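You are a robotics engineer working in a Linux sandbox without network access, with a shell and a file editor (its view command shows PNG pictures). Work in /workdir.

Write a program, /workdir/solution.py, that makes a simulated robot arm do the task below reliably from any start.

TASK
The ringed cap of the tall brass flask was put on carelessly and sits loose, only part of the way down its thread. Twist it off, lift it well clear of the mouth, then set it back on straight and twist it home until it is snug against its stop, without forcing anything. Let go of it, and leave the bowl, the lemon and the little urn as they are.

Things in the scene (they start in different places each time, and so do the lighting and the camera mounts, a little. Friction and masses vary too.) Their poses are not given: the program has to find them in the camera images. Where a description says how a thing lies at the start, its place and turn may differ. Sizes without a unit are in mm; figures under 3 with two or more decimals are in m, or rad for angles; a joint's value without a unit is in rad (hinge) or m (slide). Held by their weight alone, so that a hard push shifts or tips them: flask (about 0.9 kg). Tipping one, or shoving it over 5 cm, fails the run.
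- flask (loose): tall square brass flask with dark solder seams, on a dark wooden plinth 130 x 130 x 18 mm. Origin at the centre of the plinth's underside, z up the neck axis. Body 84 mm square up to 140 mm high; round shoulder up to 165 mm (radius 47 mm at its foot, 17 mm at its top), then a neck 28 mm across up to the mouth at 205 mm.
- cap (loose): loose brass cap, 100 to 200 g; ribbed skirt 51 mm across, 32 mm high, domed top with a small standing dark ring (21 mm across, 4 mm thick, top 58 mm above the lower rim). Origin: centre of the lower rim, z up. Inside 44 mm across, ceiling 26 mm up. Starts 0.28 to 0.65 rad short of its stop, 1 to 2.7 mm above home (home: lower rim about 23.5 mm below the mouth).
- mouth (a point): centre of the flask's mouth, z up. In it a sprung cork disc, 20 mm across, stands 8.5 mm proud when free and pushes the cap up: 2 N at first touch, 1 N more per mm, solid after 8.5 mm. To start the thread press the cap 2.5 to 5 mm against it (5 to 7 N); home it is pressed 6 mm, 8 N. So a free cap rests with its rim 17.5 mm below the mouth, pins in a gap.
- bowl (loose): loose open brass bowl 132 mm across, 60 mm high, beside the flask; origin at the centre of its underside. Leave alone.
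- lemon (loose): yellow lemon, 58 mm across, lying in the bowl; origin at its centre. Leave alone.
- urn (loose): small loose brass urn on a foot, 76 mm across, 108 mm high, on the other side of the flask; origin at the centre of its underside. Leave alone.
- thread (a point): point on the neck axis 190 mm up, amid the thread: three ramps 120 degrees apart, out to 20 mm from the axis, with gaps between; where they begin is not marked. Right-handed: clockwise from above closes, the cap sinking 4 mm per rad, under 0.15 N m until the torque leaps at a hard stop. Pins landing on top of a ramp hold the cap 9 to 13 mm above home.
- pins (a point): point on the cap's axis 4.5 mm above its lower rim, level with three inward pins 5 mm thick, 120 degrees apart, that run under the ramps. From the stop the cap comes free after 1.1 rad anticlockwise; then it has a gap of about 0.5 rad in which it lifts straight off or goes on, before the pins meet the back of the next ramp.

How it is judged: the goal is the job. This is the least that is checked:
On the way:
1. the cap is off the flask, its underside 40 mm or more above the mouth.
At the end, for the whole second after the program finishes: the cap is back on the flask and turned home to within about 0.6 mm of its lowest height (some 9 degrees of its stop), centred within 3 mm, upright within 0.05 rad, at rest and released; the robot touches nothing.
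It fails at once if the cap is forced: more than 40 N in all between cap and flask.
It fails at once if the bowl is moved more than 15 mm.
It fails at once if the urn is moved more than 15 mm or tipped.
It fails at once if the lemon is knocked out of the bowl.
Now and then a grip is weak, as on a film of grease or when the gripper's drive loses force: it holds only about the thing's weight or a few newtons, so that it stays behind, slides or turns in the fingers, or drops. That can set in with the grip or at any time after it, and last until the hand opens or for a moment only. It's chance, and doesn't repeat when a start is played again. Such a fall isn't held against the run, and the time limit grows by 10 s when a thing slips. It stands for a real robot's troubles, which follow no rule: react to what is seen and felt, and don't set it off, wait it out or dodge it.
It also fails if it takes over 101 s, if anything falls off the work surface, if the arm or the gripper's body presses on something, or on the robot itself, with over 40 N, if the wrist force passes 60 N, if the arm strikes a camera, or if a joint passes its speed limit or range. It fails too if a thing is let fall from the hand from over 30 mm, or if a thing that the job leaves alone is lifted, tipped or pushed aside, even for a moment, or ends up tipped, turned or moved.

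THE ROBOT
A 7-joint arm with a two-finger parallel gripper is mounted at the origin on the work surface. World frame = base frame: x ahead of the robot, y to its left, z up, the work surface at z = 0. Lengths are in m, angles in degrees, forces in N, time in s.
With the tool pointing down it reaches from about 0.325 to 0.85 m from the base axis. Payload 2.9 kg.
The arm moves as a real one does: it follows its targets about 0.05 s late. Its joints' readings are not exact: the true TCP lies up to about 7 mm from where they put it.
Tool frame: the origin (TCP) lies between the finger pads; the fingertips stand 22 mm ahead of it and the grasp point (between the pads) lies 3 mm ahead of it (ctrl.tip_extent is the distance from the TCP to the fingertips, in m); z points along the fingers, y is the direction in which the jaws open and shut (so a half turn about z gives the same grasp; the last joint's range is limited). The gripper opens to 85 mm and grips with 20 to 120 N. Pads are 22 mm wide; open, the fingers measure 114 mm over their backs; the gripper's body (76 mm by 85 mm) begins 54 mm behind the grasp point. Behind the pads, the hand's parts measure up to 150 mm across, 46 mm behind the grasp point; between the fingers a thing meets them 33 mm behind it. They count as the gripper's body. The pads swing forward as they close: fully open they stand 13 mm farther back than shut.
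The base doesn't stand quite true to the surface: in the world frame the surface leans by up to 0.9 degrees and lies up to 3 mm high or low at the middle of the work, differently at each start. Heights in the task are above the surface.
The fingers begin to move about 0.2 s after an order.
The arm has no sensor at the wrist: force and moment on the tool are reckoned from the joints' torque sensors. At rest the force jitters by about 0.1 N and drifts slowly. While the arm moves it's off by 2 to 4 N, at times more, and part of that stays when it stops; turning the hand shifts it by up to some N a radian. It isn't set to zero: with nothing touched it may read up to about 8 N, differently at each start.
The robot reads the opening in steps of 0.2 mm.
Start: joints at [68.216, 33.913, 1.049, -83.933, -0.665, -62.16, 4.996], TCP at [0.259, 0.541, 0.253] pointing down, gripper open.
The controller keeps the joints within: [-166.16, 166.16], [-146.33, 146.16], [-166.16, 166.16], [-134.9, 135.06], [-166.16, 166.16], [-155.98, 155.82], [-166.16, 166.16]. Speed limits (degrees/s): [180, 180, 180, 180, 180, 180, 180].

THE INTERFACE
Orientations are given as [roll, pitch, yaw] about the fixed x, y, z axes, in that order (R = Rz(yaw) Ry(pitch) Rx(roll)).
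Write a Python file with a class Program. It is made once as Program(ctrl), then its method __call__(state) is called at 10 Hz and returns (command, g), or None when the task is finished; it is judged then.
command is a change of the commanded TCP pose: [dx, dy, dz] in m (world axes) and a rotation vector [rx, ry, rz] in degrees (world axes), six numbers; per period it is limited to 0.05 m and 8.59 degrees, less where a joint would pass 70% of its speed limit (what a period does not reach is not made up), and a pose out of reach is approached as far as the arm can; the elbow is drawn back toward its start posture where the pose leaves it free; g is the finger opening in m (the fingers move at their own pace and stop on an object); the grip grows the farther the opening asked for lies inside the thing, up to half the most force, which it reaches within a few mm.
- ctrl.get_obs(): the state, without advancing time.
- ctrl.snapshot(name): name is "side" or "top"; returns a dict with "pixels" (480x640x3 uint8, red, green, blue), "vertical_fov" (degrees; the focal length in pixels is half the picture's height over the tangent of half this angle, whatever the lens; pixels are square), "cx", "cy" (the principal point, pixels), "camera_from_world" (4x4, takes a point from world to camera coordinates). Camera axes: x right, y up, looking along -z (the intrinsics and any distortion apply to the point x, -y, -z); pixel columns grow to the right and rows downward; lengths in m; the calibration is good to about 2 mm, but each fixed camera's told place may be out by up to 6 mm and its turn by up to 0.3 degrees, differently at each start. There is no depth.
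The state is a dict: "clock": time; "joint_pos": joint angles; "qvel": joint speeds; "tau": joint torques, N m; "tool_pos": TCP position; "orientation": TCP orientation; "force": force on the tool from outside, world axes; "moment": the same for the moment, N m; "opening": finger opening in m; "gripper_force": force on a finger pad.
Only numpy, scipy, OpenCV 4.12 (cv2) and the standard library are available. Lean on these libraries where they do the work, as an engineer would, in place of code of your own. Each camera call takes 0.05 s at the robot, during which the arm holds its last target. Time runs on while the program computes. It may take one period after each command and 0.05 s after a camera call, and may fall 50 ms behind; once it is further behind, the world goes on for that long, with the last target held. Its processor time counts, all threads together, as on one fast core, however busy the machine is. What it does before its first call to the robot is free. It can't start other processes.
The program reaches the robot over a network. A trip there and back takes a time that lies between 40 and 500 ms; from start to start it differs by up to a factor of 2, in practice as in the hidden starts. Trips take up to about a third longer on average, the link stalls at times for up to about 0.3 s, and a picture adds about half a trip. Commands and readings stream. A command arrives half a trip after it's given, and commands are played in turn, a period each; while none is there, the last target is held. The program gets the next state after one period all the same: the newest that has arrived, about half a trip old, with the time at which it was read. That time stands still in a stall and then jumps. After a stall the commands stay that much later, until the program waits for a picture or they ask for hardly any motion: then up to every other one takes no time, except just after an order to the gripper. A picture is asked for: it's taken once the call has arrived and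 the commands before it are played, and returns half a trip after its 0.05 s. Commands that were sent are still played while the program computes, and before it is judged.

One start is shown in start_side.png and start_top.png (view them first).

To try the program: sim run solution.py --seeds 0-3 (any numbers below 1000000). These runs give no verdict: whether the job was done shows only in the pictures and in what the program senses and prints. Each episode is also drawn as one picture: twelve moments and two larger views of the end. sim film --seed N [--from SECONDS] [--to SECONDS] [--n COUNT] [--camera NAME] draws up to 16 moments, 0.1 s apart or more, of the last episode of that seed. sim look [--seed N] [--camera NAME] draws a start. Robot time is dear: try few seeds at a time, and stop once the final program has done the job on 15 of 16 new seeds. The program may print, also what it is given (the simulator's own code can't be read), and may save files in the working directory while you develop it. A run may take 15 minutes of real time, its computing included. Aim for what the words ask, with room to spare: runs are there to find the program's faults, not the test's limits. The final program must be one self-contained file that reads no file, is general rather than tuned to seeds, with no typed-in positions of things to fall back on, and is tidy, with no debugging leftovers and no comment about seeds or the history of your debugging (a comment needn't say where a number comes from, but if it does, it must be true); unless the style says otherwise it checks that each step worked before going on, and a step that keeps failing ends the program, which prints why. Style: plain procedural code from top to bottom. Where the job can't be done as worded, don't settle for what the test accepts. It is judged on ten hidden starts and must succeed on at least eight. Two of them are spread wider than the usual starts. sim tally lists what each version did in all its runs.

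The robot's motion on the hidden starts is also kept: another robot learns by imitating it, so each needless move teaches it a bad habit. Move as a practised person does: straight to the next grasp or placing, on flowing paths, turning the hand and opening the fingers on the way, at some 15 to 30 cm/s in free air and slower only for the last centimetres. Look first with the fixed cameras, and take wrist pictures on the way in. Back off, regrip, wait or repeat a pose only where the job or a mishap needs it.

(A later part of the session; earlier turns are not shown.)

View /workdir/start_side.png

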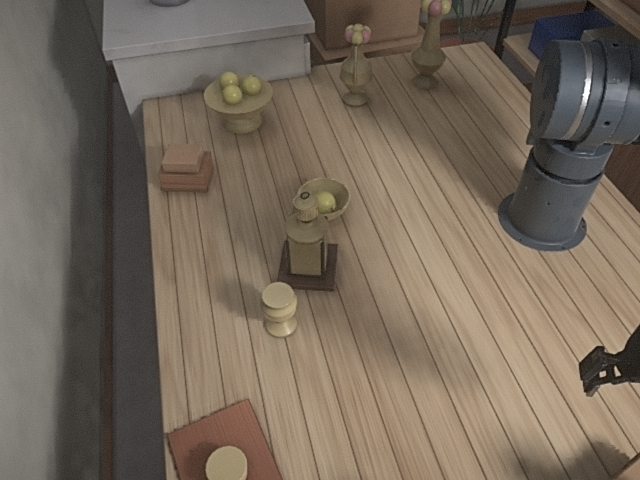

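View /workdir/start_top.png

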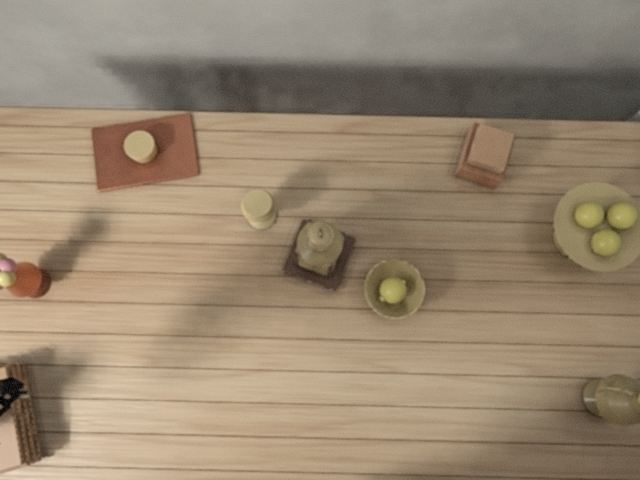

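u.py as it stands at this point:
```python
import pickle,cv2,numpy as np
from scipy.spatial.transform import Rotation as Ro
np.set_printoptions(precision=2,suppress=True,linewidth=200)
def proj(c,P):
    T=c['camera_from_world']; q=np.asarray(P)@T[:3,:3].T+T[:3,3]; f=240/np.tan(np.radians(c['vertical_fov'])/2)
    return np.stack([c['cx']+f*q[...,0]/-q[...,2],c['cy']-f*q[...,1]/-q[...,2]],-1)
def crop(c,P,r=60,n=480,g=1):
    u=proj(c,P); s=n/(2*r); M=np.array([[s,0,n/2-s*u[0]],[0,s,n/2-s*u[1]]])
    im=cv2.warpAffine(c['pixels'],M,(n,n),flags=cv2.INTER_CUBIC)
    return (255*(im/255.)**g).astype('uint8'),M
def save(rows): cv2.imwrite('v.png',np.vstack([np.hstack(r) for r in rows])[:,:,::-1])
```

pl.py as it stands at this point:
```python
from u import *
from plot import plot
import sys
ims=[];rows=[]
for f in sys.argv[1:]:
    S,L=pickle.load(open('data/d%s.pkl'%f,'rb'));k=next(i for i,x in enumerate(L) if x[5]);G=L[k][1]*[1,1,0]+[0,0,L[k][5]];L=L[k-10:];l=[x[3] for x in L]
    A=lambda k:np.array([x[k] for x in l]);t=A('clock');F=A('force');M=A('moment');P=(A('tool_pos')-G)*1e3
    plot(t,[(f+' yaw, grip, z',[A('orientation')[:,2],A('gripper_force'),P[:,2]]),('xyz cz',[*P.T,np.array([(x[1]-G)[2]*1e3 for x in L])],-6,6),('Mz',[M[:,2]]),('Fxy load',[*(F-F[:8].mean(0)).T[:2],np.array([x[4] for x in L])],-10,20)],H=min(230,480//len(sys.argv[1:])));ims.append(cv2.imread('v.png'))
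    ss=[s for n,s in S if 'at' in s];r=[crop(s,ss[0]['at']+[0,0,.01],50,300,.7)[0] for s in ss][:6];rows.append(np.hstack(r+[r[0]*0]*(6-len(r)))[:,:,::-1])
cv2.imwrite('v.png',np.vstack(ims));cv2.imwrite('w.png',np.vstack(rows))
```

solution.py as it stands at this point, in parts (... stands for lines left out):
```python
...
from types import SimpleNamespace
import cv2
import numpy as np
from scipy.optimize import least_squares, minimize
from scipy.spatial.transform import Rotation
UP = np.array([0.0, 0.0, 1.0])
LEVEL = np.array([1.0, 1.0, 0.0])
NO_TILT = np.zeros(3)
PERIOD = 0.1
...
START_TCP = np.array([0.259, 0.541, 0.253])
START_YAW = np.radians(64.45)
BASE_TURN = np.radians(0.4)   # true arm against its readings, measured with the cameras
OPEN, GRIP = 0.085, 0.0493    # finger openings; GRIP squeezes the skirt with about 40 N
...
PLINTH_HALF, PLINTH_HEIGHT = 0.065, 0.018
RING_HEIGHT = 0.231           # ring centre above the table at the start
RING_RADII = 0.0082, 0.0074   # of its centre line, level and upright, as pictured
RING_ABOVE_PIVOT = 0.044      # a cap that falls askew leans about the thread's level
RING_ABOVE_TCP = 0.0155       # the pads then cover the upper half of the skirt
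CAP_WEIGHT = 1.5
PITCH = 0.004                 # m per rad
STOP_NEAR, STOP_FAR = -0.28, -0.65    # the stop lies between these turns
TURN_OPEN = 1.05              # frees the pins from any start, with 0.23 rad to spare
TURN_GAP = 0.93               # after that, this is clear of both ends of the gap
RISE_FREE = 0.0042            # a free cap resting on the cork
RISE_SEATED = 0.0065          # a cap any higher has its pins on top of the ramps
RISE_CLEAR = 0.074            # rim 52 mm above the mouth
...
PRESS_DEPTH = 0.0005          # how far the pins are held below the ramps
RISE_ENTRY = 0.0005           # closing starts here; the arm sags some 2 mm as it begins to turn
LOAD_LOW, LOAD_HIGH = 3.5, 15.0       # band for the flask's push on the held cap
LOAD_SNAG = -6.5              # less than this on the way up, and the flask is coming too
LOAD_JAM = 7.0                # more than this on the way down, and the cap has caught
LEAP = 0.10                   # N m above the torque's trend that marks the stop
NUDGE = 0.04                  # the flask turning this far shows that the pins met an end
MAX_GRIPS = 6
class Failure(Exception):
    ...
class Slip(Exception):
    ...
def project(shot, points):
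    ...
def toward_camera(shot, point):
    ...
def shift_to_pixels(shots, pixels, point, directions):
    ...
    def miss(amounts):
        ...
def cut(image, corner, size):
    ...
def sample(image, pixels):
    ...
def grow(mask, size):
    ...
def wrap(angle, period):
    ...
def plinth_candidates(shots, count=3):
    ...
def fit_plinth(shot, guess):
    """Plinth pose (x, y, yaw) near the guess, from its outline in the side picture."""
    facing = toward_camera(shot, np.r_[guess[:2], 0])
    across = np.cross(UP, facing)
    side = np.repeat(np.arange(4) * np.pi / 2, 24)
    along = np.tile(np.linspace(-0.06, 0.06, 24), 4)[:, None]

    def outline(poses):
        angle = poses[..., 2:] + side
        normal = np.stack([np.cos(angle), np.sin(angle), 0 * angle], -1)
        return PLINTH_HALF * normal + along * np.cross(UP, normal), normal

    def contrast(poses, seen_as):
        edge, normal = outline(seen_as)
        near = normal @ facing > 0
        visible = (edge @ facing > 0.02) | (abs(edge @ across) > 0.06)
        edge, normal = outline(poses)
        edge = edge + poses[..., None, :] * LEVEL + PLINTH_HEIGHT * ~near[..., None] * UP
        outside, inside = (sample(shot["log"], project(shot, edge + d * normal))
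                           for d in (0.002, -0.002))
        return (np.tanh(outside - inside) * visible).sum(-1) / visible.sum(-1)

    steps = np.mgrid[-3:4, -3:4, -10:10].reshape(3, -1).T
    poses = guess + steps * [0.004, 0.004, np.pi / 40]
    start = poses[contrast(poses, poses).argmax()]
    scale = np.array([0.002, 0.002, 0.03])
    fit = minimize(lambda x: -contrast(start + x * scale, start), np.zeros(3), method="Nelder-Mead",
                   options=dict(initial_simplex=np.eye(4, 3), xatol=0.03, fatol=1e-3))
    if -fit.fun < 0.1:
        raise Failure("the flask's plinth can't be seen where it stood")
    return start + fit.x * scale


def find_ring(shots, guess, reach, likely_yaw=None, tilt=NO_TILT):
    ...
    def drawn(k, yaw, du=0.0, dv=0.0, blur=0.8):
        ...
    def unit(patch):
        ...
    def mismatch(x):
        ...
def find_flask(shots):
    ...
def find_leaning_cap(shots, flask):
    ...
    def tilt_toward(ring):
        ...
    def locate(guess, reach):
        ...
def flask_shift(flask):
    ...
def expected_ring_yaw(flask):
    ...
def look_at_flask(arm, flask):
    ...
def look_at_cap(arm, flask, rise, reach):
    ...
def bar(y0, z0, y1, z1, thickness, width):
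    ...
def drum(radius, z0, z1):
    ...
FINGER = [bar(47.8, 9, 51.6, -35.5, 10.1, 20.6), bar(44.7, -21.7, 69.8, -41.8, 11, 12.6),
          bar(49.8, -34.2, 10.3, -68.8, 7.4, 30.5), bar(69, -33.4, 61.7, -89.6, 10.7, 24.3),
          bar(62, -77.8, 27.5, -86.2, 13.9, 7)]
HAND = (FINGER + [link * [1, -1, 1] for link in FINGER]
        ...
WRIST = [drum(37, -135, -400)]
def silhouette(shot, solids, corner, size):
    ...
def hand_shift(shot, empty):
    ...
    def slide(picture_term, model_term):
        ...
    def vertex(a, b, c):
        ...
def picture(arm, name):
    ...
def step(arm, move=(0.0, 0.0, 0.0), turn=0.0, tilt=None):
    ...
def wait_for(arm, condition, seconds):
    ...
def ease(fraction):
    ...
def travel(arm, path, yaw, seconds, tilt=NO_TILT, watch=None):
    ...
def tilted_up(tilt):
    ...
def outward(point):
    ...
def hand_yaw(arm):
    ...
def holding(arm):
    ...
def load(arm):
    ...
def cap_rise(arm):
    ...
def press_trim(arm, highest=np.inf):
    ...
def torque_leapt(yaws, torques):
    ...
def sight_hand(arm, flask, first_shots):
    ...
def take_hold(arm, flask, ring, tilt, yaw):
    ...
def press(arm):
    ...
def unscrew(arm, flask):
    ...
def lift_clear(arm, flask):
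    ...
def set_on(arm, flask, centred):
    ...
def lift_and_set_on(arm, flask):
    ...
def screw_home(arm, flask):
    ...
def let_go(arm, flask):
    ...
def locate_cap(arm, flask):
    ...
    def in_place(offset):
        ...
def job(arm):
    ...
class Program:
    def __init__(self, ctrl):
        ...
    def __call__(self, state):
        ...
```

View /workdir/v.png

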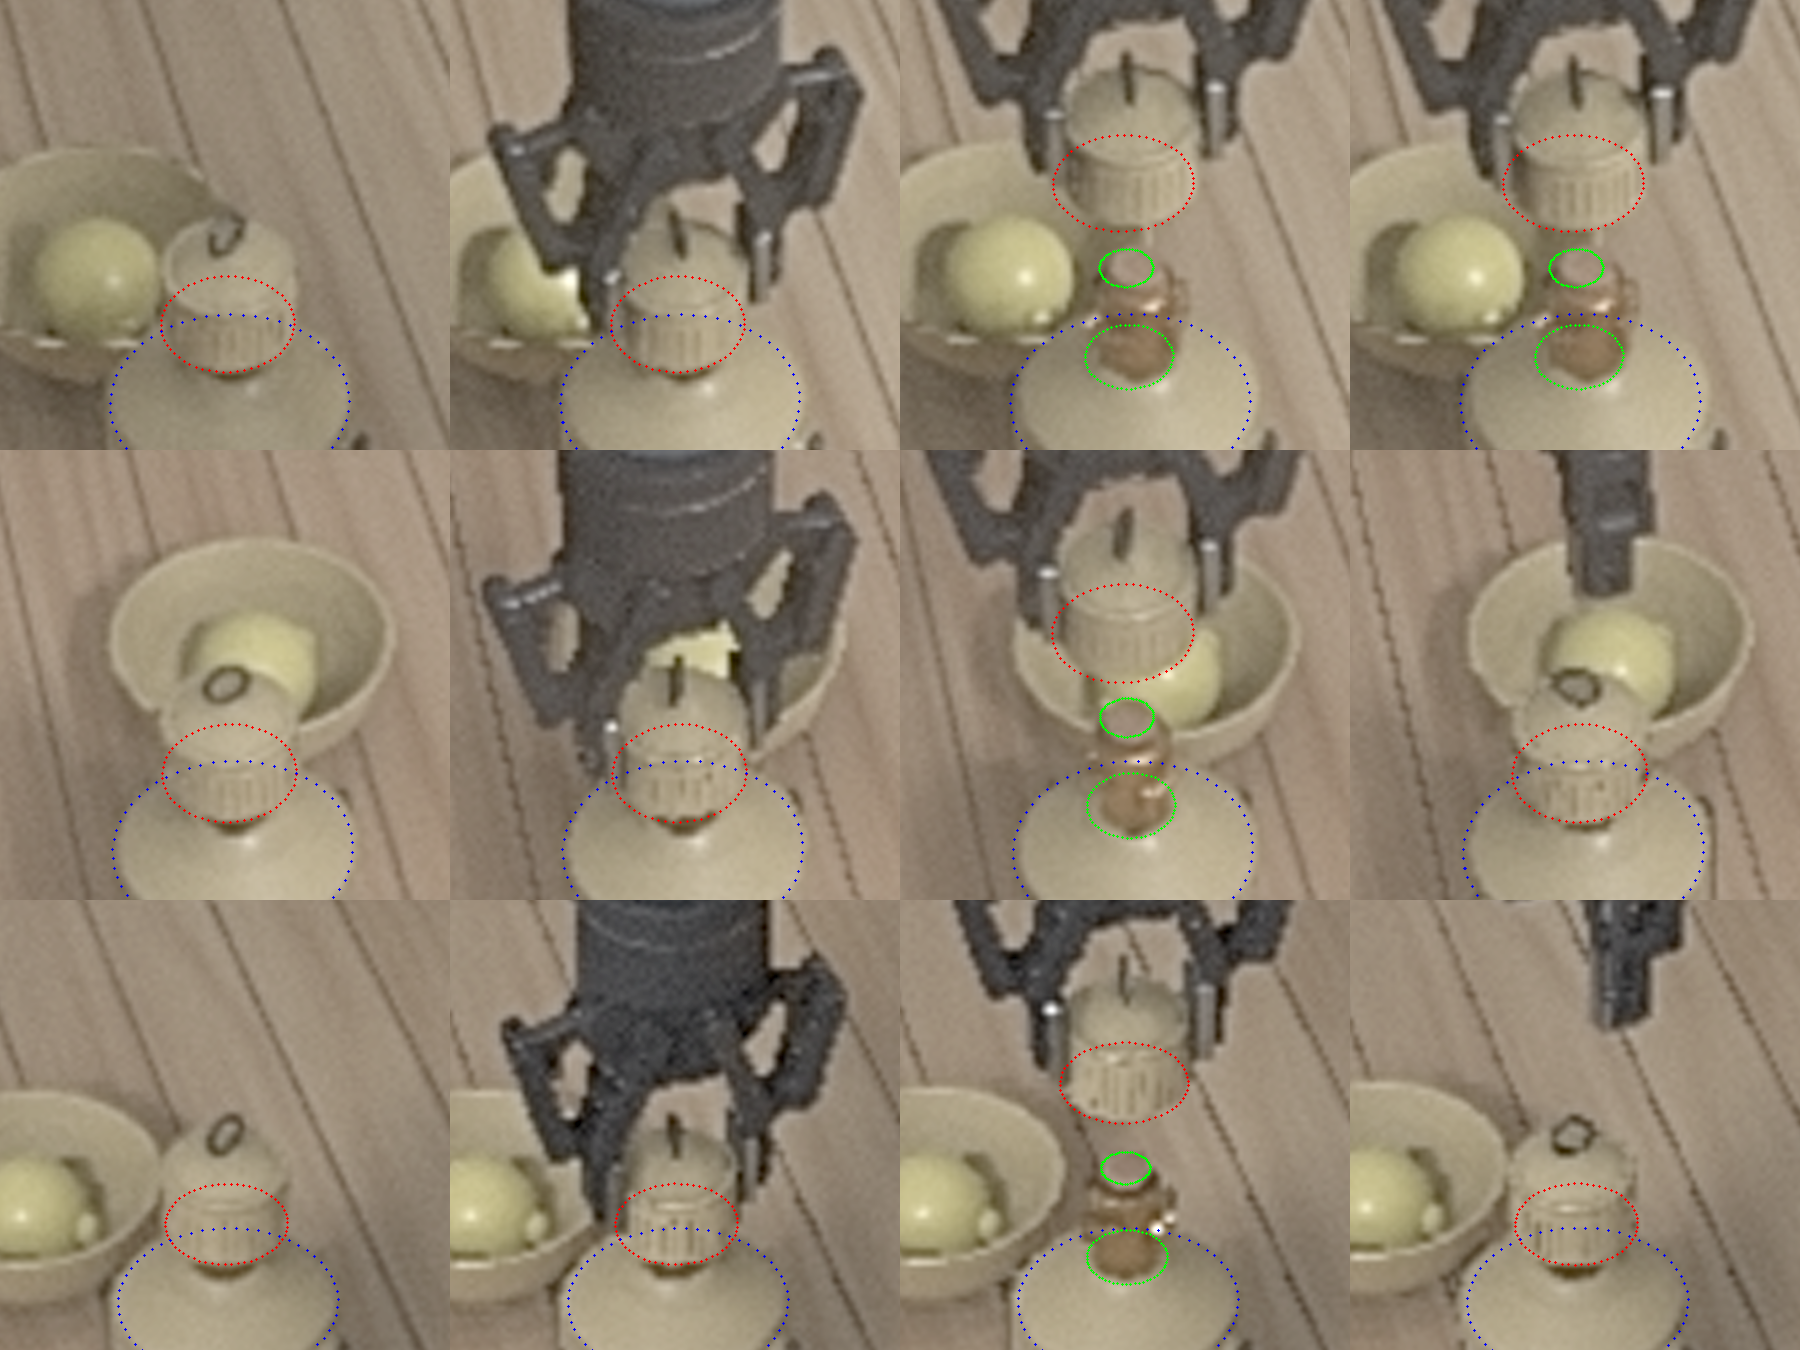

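```bash
cd /workdir && cat > ov2.py <<'E'
from u import *
import sys
import solution as so
def prep(s):
    s=dict(s);s["grey"] = s["pixels"][..., :2].mean(2, dtype=np.float32);s["log"] = cv2.GaussianBlur(np.log(s["grey"] + 8), (0, 0), 0.8);return s
S,L=pickle.load(open('data/d37.pkl','rb'))
fl=so.find_flask([prep(S[0][1]),prep(S[1][1])]);print(fl)
ss=[S[1][1]]+[s for n,s in S if 'at' in s][:3];r=[]
for s in ss:
    p=so.fit_plinth(prep(s),fl.first_plinth);print(p-fl.first_plinth)
    im,M=crop(s,np.r_[fl.first_plinth[:2],.05],60,450,.7)
    for z in(0,.018):
      for k in range(4):
        a=p[2]+k*np.pi/2;n=np.array([np.cos(a),np.sin(a),0]);t=np.cross([0,0,1],n)
        for u in proj(s,np.r_[p[:2],z]+.065*n+np.linspace(-.065,.065,12)[:,None]*t)@M[:,:2].T+M[:,2]: cv2.circle(im,tuple(int(v) for v in u),1,(255,0,0),-1)
    r.append(im)
tops=[s for n,s in S if n=='top'];sides=[s for n,s in S if 'at' in s]
r2=[crop(s,fl.ring,42,450,.7)[0] for s in (tops[0],tops[2],tops[3],sides[3])]
save([r,r2])
print(np.linalg.inv(S[1][1]['camera_from_world'])[:3,3],np.linalg.inv(S[0][1]['camera_from_world'])[:3,3])
E
python3 ov2.py; ls data
```

View /workdir/v.png

```text
namespace(first_plinth=array([0.6 , 0.01, 0.24]), plinth=array([0.6 , 0.01, 0.24]), ring=array([0.6 , 0.01, 0.23]), side_ring=array([0.6 , 0.01, 0.23]), ring_yaw=np.float64(0.5965978364672891), turn=0.0, gap_turn=0.93, been_off=False, seen_rise=0.0, across=array([-0.98,  0.21,  0.  ]))
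[0. 0. 0.]
[ 0.   -0.    0.01]
[0.   0.   0.05]
[0.   0.   0.05]
[0.76 0.77 0.99] [0.36 0.06 1.26]
d10.pkl
d11.pkl
d12.pkl
d13.pkl
d14.pkl
d15.pkl
d16.pkl
d17.pkl
d20.pkl
d21.pkl
d22.pkl
d23.pkl
d30.pkl
d31.pkl
d32.pkl
d33.pkl
d34.pkl
d35.pkl
d36.pkl
d37.pkl
d4.pkl
d6.pkl
d8.pkl
e11.pkl
e12.pkl
e13.pkl
p0.pkl
q1.pkl
r2.pkl
r3.pkl
s4.pkl
s5.pkl
s6.pkl
s7.pkl
s8.pkl
s9.pkl
t10.pkl
```

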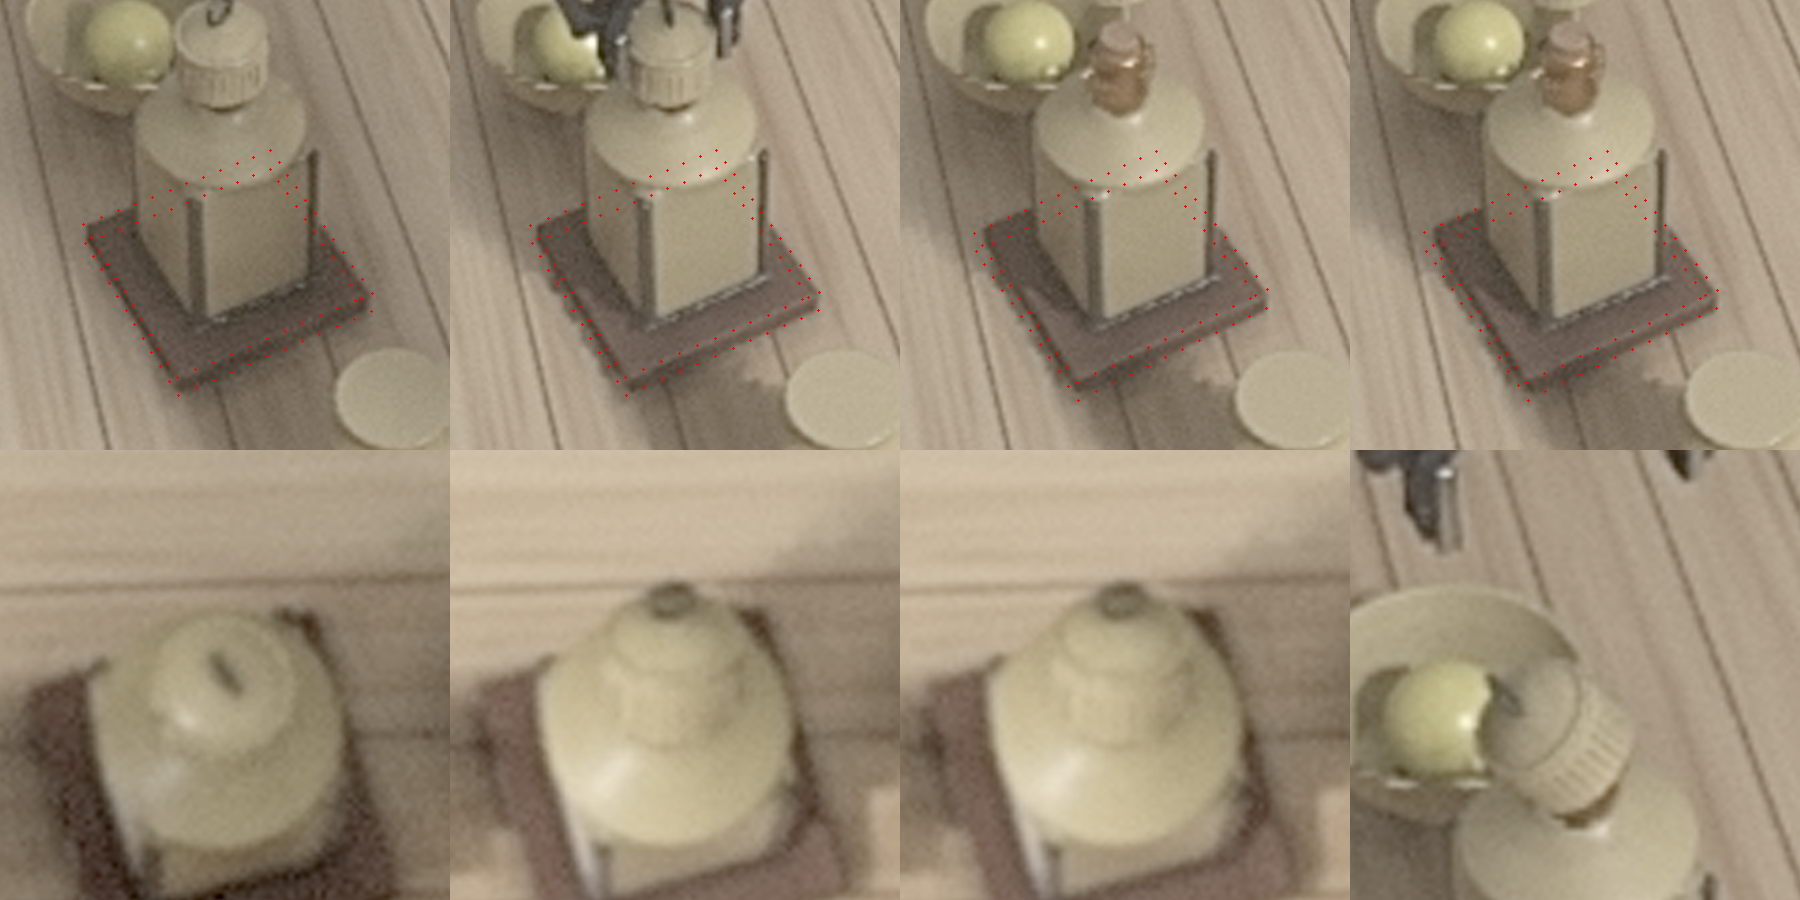

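```bash
cd /workdir && cat > ch.py <<'E'
from u import *
import solution as so
def prep(s):
    s=dict(s);s["grey"] = s["pixels"][..., :2].mean(2, dtype=np.float32);s["log"] = cv2.GaussianBlur(np.log(s["grey"] + 8), (0, 0), 0.8);return s
r=[[],[],[],[]]
for f in (37,30,34,35,6,21):
    S,L=pickle.load(open('data/d%s.pkl'%f,'rb'))
    fl=so.find_flask([prep(S[0][1]),prep(S[1][1])])
    for k,s in enumerate([S[1][1],[s for n,s in S if 'at' in s][1]]):
        P=np.r_[fl.first_plinth[:2],.1]
        r[2*k].append(crop(s,P,65,320,.7)[0])
        l=np.log(cv2.GaussianBlur(s['pixels'].astype('f4'),(0,0),.8)+8);c=l[...,0]-l[...,1]
        s2=dict(s,pixels=np.repeat(np.clip(c*700,0,255).astype('u1')[...,None],3,2))
        r[2*k+1].append(crop(s2,P,65,320)[0])
save(r)
E
python3 ch.py
```

View /workdir/v.png

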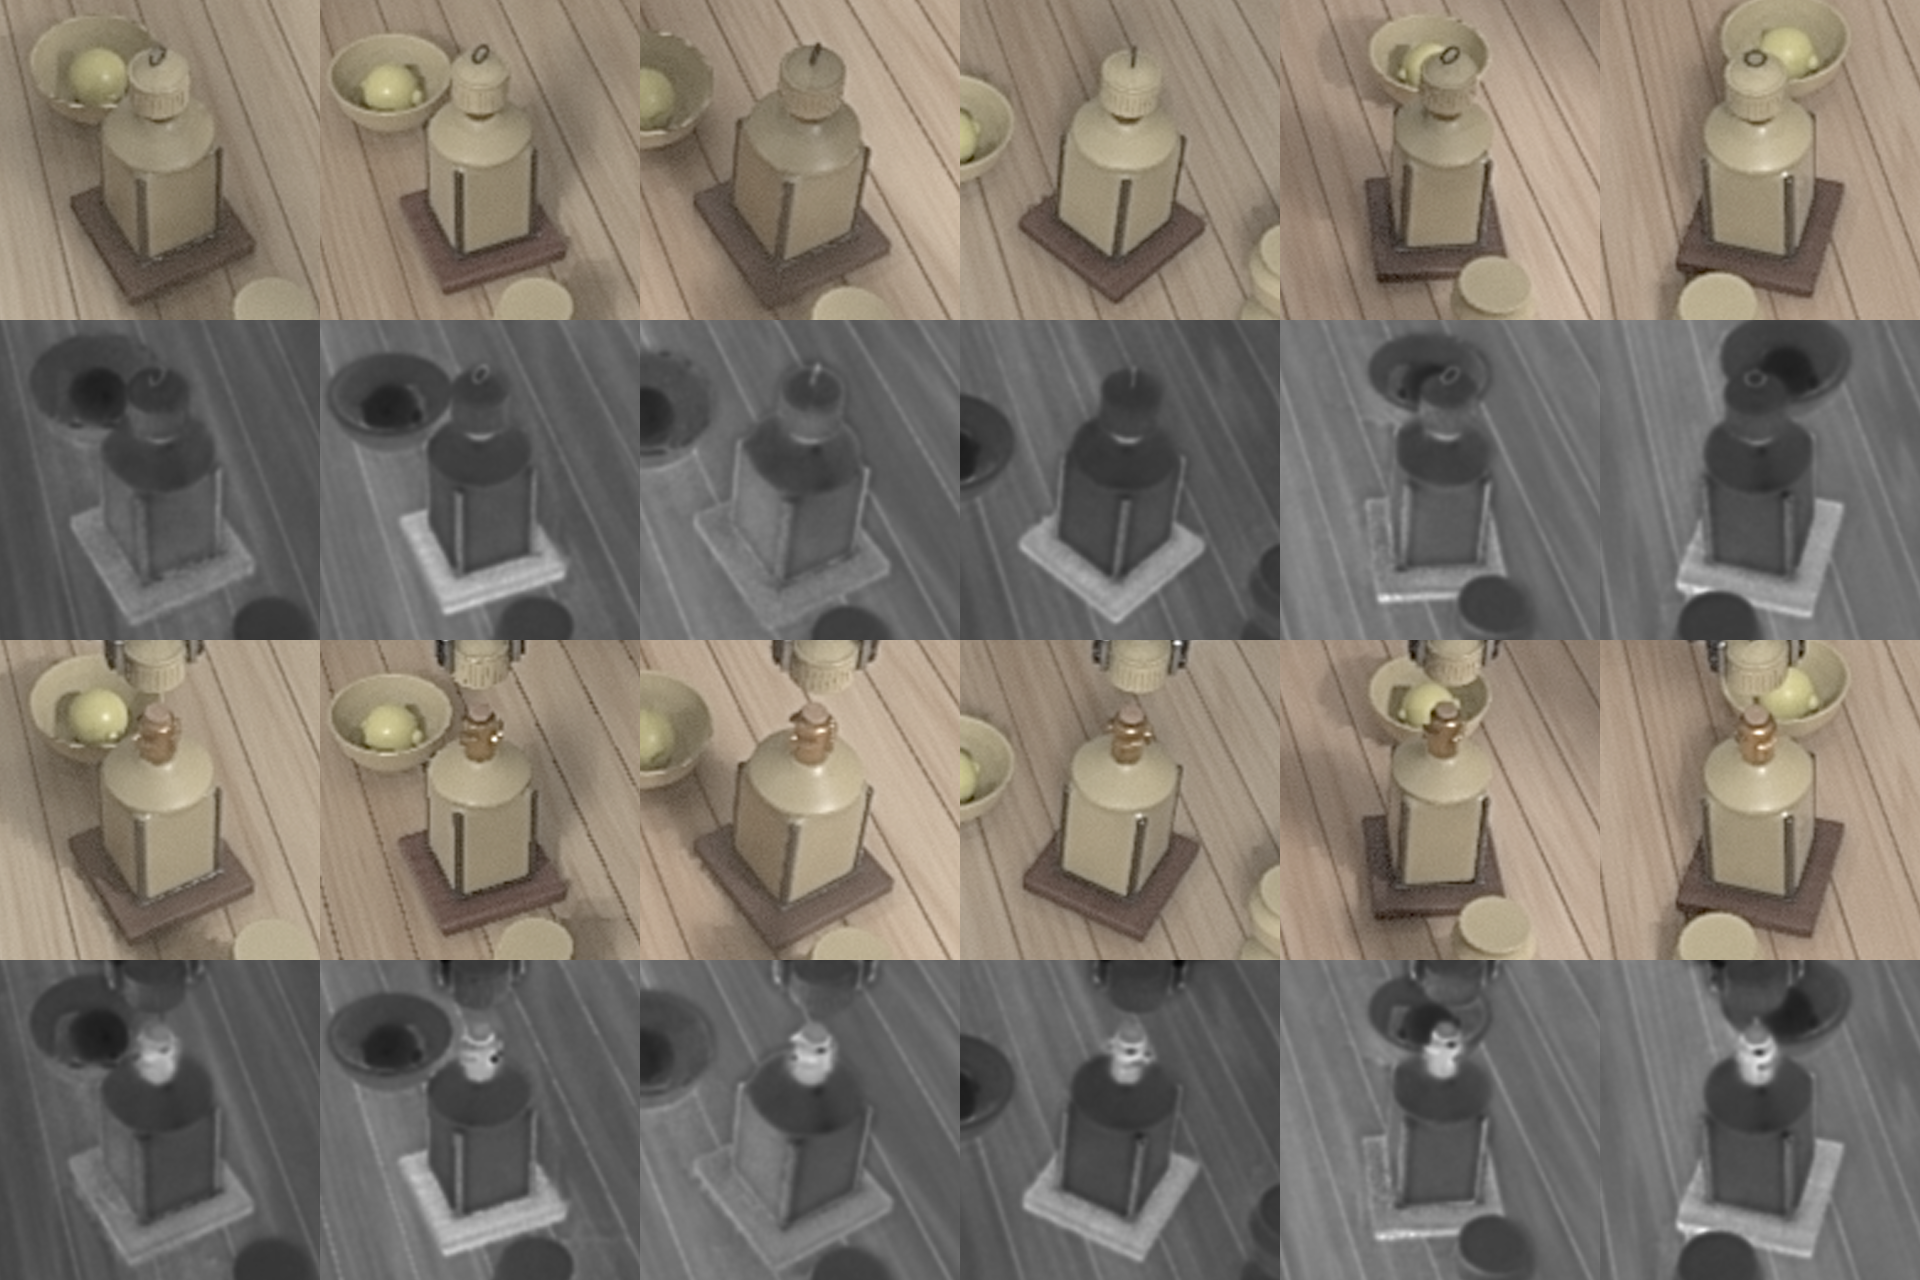

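```bash
cd /workdir && cat > tr.py <<'E'
from u import *
import solution as so,sys,time
from solution import *
def prep(s):
    s=dict(s);s["grey"] = s["pixels"][..., :2].mean(2, dtype=np.float32);s["log"] = cv2.GaussianBlur(np.log(s["grey"] + 8), (0, 0), 0.8)
    l=np.log(cv2.GaussianBlur(s['pixels'].astype('f4'),(0,0),.8)+8);s['red']=l[...,0]-l[...,1];return s
def fit2(shot,guess,wl=0,wc=8,ws=0):
    facing = toward_camera(shot, np.r_[guess[:2], 0])
    across = np.cross(UP, facing)
    side = np.repeat(np.arange(4) * np.pi / 2, 24)
    along = np.tile(np.linspace(-0.06, 0.06, 24), 4)[:, None]
    zs=np.tile(np.linspace(.03,.13,24),4)[:,None]
    def outline(poses):
        angle = poses[..., 2:] + side
        normal = np.stack([np.cos(angle), np.sin(angle), 0 * angle], -1)
        return PLINTH_HALF * normal + along * np.cross(UP, normal), normal
    def contrast(poses, seen_as):
        edge, normal = outline(seen_as)
        near = normal @ facing > 0
        visible = (edge @ facing > 0.02) | (abs(edge @ across) > 0.06)
        sv=(normal+np.cross(UP,normal))@facing>0
        edge, normal = outline(poses)
        edge = edge + poses[..., None, :] * LEVEL + PLINTH_HEIGHT * ~near[..., None] * UP
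        o,i=(project(shot, edge + d * normal) for d in (0.002, -0.002))
        v=wl*(sample(shot['log'],o)-sample(shot['log'],i))+wc*(sample(shot['red'],i)-sample(shot['red'],o))
        sc=(np.tanh(v) * visible).sum(-1) / visible.sum(-1)
        if ws:
            seam=.041*(normal+np.cross(UP,normal))+poses[...,None,:]*LEVEL+zs*UP
            a,b,c=(sample(shot['log'],project(shot,seam+d*across)) for d in(-.005,0,.005))
            sc=sc+ws*(np.tanh((a+c)/2-b)*sv).sum(-1)/sv.sum(-1)
        return sc
    steps = np.mgrid[-3:4, -3:4, -10:10].reshape(3, -1).T
    poses = guess + steps * [0.004, 0.004, np.pi / 40]
    start = poses[contrast(poses, poses).argmax()]
    scale = np.array([0.002, 0.002, 0.03])
    fit = minimize(lambda x: -contrast(start + x * scale, start), np.zeros(3), method="Nelder-Mead",
                   options=dict(initial_simplex=np.eye(4, 3), xatol=0.03, fatol=1e-3))
    return start + fit.x * scale,-fit.fun
def align(shot,pose,ref,pose0):
    facing = toward_camera(shot, np.r_[pose[:2], 0]);across=np.cross(UP,facing)
    side = np.repeat(np.arange(4) * np.pi / 2, 16);along = np.tile(np.linspace(-0.06, 0.06, 16), 4)[:, None]
    zs=np.tile(np.linspace(.03,.13,16),4)[:,None];a=np.linspace(-2.3,2.3,40)[:,None];rad=np.cos(a)*facing+np.sin(a)*across
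    D=np.linspace(-.005,.005,5)[:,None,None]
    def nrm(p): return np.c_[np.cos(p[2]+side),np.sin(p[2]+side),0*side]
    def vis(p):
        n=nrm(p);e=.065*n+along*np.cross(UP,n)
        return np.r_[(e @ facing > 0.02) | (abs(e @ across) > 0.06),(n+np.cross(UP,n))@facing>0,np.ones(40,bool)]
    V=vis(pose)&vis(pose0);near=nrm(pose)@facing>0
    def prof(s,p):
        n=nrm(p);t=np.cross(UP,n)
        P=np.concatenate([(.065+D)*n+along*t+.018*~near[:,None]*UP,.041*(n+t)+zs*UP+D*across,(.047+D)*rad+.14*UP],1)[:,V]+p*LEVEL
        v=sample(s['red'],project(s,P));return (v-v.mean(0)).ravel()
    r=prof(ref,pose0)
    f=least_squares(lambda x:prof(shot,pose+(x-1)*[.01,.01,.2])-r,np.ones(3),diff_step=.03,loss='soft_l1',f_scale=.02)
    return pose+(f.x-1)*[.01,.01,.2]
if __name__=='__main__':
  np.set_printoptions(precision=1,formatter={'float':'{:5.1f}'.format})
  for f in sys.argv[1:]:
    S,L=pickle.load(open('data/d%s.pkl'%f,'rb'));print(f)
    fl=so.find_flask([prep(S[0][1]),prep(S[1][1])]);ss=[prep(s) for n,s in S if n=='side'][:7]
    g=fl.first_plinth;p0=None
    for s in ss:
        c,sc=fit2(s,g);g=c
        if p0 is None: c0=c
        p=np.array([fit_plinth(s,g),c,fit2(s,g,.3,6,1)[0],align(s,c,ss[0],c0)])
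        if p0 is None: p0=p;print(' score %.2f'%sc);continue
        print(' t%5.1f'%s['state']['clock'],*((p-p0)*[1e3,1e3,57.3]),'%.2f'%sc)
E
python3 tr.py 37 30 33 34 35 6 21 22 23 20 31 32
```

```text
37
 score 0.25
 t  3.7 [  1.8  -0.8   0.7] [  1.1  -0.7  -0.3] [  0.3   2.7  -1.7] [  0.3   0.6  -0.3] 0.24
 t  9.6 [  1.7  -1.0   0.7] [  1.0  -0.8  -0.4] [  0.2   2.7  -1.8] [  0.3   0.7  -0.4] 0.24
 t 11.4 [  4.8   0.4   3.3] [  2.2  -0.1  -0.1] [  1.5   2.7  -1.8] [  1.5   1.2  -0.6] 0.23
 t 16.1 [  5.1   0.4   3.4] [  2.2  -0.1  -0.1] [  1.6   2.9  -1.9] [  1.5   1.1  -0.4] 0.23
 t 20.9 [  4.2   0.4   2.3] [  2.2   0.2   0.3] [  1.6   2.8  -2.0] [  1.6   0.9  -0.4] 0.23
 t 21.3 [  4.4   0.6   2.4] [  2.3   0.1   0.0] [  1.3   2.5  -2.0] [  1.6   1.2  -0.5] 0.24
30
 score 0.32
 t  3.9 [ -0.2  -0.1  -0.3] [ -0.6  -0.0   0.1] [ -0.3   0.6  -0.7] [  0.0  -0.0   0.0] 0.33
 t 10.7 [  0.2   0.3  -0.3] [ -0.4   0.5  -0.4] [ -0.2   0.0  -0.4] [ -0.0   0.2  -0.2] 0.33
 t 12.6 [  1.4   1.9   0.3] [  1.2   2.0  -0.1] [  0.6   1.4  -0.1] [  0.6   1.6   0.1] 0.32
 t 23.2 [ -0.4   2.8   0.5] [ -2.1   2.4  -0.1] [ -1.7   1.1  -0.7] [ -0.9   2.6   0.1] 0.31
 t 24.3 [ -1.1   4.3  -5.0] [ -1.3   4.7  -4.9] [ -1.7   3.7  -5.6] [ -0.3   3.6  -3.8] 0.34
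 t 26.3 [ -0.4   5.8  -6.4] [ -0.4   5.8  -6.3] [ -5.7   5.9 -11.4] [  0.6   4.8  -5.1] 0.36
33
 score 0.17
 t  3.5 [ -0.1  -0.3   0.0] [ -0.0  -0.2  -0.0] [  0.2  -0.4   0.1] [  0.1   0.0   0.0] 0.17
 t  9.6 [ -0.2  -0.1   0.0] [ -0.0   0.2  -0.1] [ -0.1  -0.0  -0.2] [ -0.0   0.0  -0.1] 0.18
 t 11.3 [  1.5  -0.9   0.1] [  1.3  -1.0  -0.2] [-12.6   3.5 -16.3] [  1.1  -0.6  -0.0] 0.17
 t 23.6 [  2.4  -0.5  -2.1] [  2.3  -0.3  -2.3] [-10.2   4.3 -17.8] [  2.0  -0.6  -2.2] 0.17
 t 24.3 [  2.5  -0.2  -5.9] [  2.4  -0.3  -6.1] [ -7.8   0.5 -17.1] [  2.0  -0.1  -5.7] 0.16
 t 26.0 [  3.0   1.3  -6.6] [  2.9   1.4  -7.1] [ -7.0   0.4 -17.0] [  2.5   1.6  -7.1] 0.15
34
 score 0.18
 t  3.5 [  1.0  -0.5   0.8] [  0.7  -0.7   0.2] [ -0.7  -0.7  -1.1] [  0.0  -0.3  -0.4] 0.22
 t  9.8 [  0.1   0.3   2.4] [  0.3   0.2   2.2] [ -1.3  -0.3   0.7] [ -0.1   0.7   1.2] 0.20
 t 11.7 [ -0.1   1.4   3.7] [  0.0   1.3   3.3] [ -2.4   0.5   1.5] [ -0.6   1.8   2.3] 0.22
 t 25.2 [  0.6   2.7  -0.7] [  0.5   2.4  -1.2] [ -0.5   2.2  -1.7] [  0.0   2.4  -1.4] 0.21
 t 27.1 [  0.8   3.7  -1.7] [  0.7   3.4  -2.2] [ -0.2   3.4  -2.7] [  0.2   3.4  -2.4] 0.21
35
 score 0.35
 t  4.0 [ -0.1   0.0  -0.1] [  0.0   0.1   0.0] [ -0.0   0.3  -0.2] [  0.0   0.1   0.0] 0.35
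 t 10.5 [  0.7  -0.1  14.7] [  0.9  -1.1  14.6] [ -2.9  -0.4   8.6] [  1.4  -1.5  14.1] 0.32
 t 12.4 [  0.2   0.5  16.0] [  0.7  -0.0  15.8] [ -3.7   0.9   9.2] [  1.3  -0.3  15.4] 0.32
 t 24.5 [ -1.2   0.4  15.6] [ -1.0  -0.0  15.8] [ -5.3   0.3   9.0] [ -0.1  -0.5  15.3] 0.32
 t 25.9 [ -1.4   0.3  15.7] [ -0.9  -0.2  15.8] [ -5.6  -0.3   8.8] [ -0.3  -0.6  15.1] 0.32
 t 27.3 [ -1.3   0.3  13.3] [ -1.0  -0.0  13.3] [ -3.5   2.6   8.2] [ -0.7  -0.3  12.8] 0.32
6
 score 0.23
 t  3.7 [  0.1   0.1  -0.2] [  0.0   0.0   0.0] [ -0.3  -0.5  -0.4] [  0.2  -0.1   0.1] 0.24
 t 10.3 [  1.2  -3.0   0.2] [  1.2  -2.3  -0.1] [  0.7  -3.2  -0.4] [  1.3  -2.0  -0.1] 0.24
 t 12.2 [  1.4  -4.5  -0.0] [  1.7  -4.1  -0.1] [  1.8  -4.1   0.5] [  1.5  -3.6  -0.3] 0.24
 t 23.2 [ -0.0  -5.3  -0.9] [  0.2  -5.0  -0.5] [  0.6  -5.0   0.2] [  0.1  -4.9  -0.6] 0.23
 t 32.8 [  4.3  -7.2  -4.3] [  4.6  -7.0  -4.2] [  9.2  -7.5   3.2] [  4.1  -7.2  -4.1] 0.26
 t 34.6 [  4.9  -5.7  -5.8] [  5.5  -5.5  -5.0] [  6.3 -13.0   0.0] [  5.1  -6.3  -4.7] 0.26
21
 score 0.29
 t  3.5 [ -0.0  -0.0   0.0] [ -0.1   0.0   0.0] [ -0.0  -0.2  -0.3] [  0.1   0.0   0.1] 0.29
 t  9.7 [ -0.1   0.1   0.1] [ -0.4   0.1   0.2] [ -0.4  -0.9  -0.6] [  0.0   0.0   0.1] 0.28
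 t 11.5 [ -0.1  -0.1  -0.1] [ -0.4   0.1   0.2] [  0.0  -0.4   0.0] [  0.1   0.1   0.0] 0.29
 t 22.3 [ -0.0   0.4  -2.7] [ -0.1   0.4  -3.0] [  0.8  -1.2  -1.7] [  0.2   1.0  -1.8] 0.28
 t 24.1 [  0.6   1.5  -3.8] [  0.0   1.3  -3.7] [  0.9  -0.6  -1.8] [  0.3   1.7  -3.2] 0.28
22
 score 0.13
 t  3.3 [  4.5  -0.8   4.1] [  0.6  -0.6   0.3] [  0.0   0.0   0.1] [  0.2   0.8  -0.6] 0.10
 t 11.1 [  0.2  -0.2   0.6] [  0.7  -0.4   0.2] [  0.5   0.7   0.3] [  0.2   0.0  -0.0] 0.11
 t 12.9 [  0.7   1.1   1.0] [  1.0   0.7   0.7] [  1.3   1.8   1.1] [  0.8   0.7   0.7] 0.12
 t 23.9 [  0.5   1.0   1.4] [  0.5   0.6   1.4] [  0.3   1.4   1.4] [  0.2   0.8   1.0] 0.11
 t 25.4 [  3.1   3.6  -0.7] [  2.9   3.6  -0.7] [  3.9   4.5   0.1] [  3.1   3.1  -0.4] 0.10
 t 26.8 [  4.5   4.5  -6.8] [  4.5   4.2  -6.1] [  5.8   2.9  -4.2] [  4.2   2.7  -6.2] 0.11
23
 score 0.34
 t  3.5 [  0.0  -0.1  -0.0] [  0.3  -0.4  -0.3] [  0.1  -0.2   0.0] [ -0.0  -0.0   0.0] 0.34
 t  9.7 [  0.1  -0.1  -0.0] [  0.2  -0.4  -0.2] [  0.2  -0.2   0.2] [ -0.0  -0.1   0.0] 0.34
 t 11.4 [  0.4   0.3  -0.1] [  0.5   0.0  -0.2] [  0.5   0.1   0.2] [  0.2   0.2   0.0] 0.34
 t 22.9 [  0.3   0.2  -4.8] [  0.3  -0.1  -4.9] [  0.0  -0.1  -4.1] [ -0.2   0.2  -4.1] 0.33
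 t 24.7 [  0.6   1.6  -5.9] [  0.5   1.4  -5.8] [  0.2   1.5  -5.5] [ -0.0   2.0  -5.4] 0.33
20
 score 0.22
 t  3.6 [  0.1   0.3  -0.1] [ -0.0   0.2   0.2] [ -4.7 -14.5  -1.9] [ -0.0   0.1   0.1] 0.21
 t  9.7 [  0.9  -1.6   2.8] [  0.7  -1.8   3.1] [ -2.6 -10.0   1.1] [  1.0  -1.0   2.4] 0.20
 t 11.5 [  1.6   0.2   4.5] [  1.3  -0.1   4.5] [ -0.7  -2.8   1.4] [  2.0   0.1   3.5] 0.21
 t 23.2 [  0.6  -0.6   3.9] [  0.4  -0.7   4.1] [ -2.5  -3.8   0.8] [  0.8  -0.0   3.2] 0.19
 t 24.1 [  0.6  -0.6   4.0] [  0.4  -0.7   4.1] [ -3.0  -5.4   0.9] [  0.8  -0.0   3.1] 0.19
 t 24.8 [  0.8  -0.3   2.4] [  0.8  -0.5   2.7] [ -3.2 -11.1   0.0] [  1.0  -0.7   2.1] 0.21
31
 score 0.41
 t  3.6 [  0.1  -0.0   0.2] [  0.0   0.0   0.0] [ -0.4  -0.0  -0.7] [  0.0  -0.0  -0.0] 0.42
 t 10.0 [ -0.4   0.0   0.5] [ -0.3   0.3   0.1] [ -4.6   0.2  -5.1] [ -0.3   0.1   0.2] 0.40
 t 11.8 [ -0.5   0.1   0.5] [ -0.3   0.3   0.1] [ -4.4  -0.1  -4.8] [ -0.3   0.0   0.1] 0.40
 t 23.0 [ -2.7   1.0  -1.6] [ -2.7   1.5  -1.6] [ -2.8   0.0  -1.7] [ -2.8   0.4  -1.3] 0.40
 t 23.7 [ -2.9   1.8  -4.9] [ -2.8   2.0  -4.8] [ -9.7   8.2 -23.6] [ -3.3   0.5  -3.3] 0.39
 t 25.6 [ -2.7   3.0  -6.6] [ -2.5   3.3  -6.3] [-10.0   9.0 -24.8] [ -3.5   1.2  -4.4] 0.39
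32
 score 0.20
 t  4.1 [  0.1   0.0  -0.1] [ -0.1  -0.3   0.2] [  0.1   0.1  -0.1] [  0.1   0.6   0.2] 0.19
 t 11.2 [ -0.1  -0.6  -0.1] [  0.1   0.0   0.0] [ -0.3  -0.4  -0.2] [  0.1   0.0   0.0] 0.20
 t 13.1 [  0.2   0.3  -0.0] [  0.1   0.1   0.1] [  0.1   0.0   0.2] [  0.2   0.5   0.1] 0.20
 t 26.0 [ -0.0   2.6  -4.0] [ -0.1   2.7  -3.9] [  0.5   3.9  -3.4] [ -0.1   2.5  -3.3] 0.20
 t 28.2 [  0.2   3.2  -5.5] [  0.3   3.4  -4.7] [  1.3   6.1  -5.2] [  0.6   3.8  -3.3] 0.19
```

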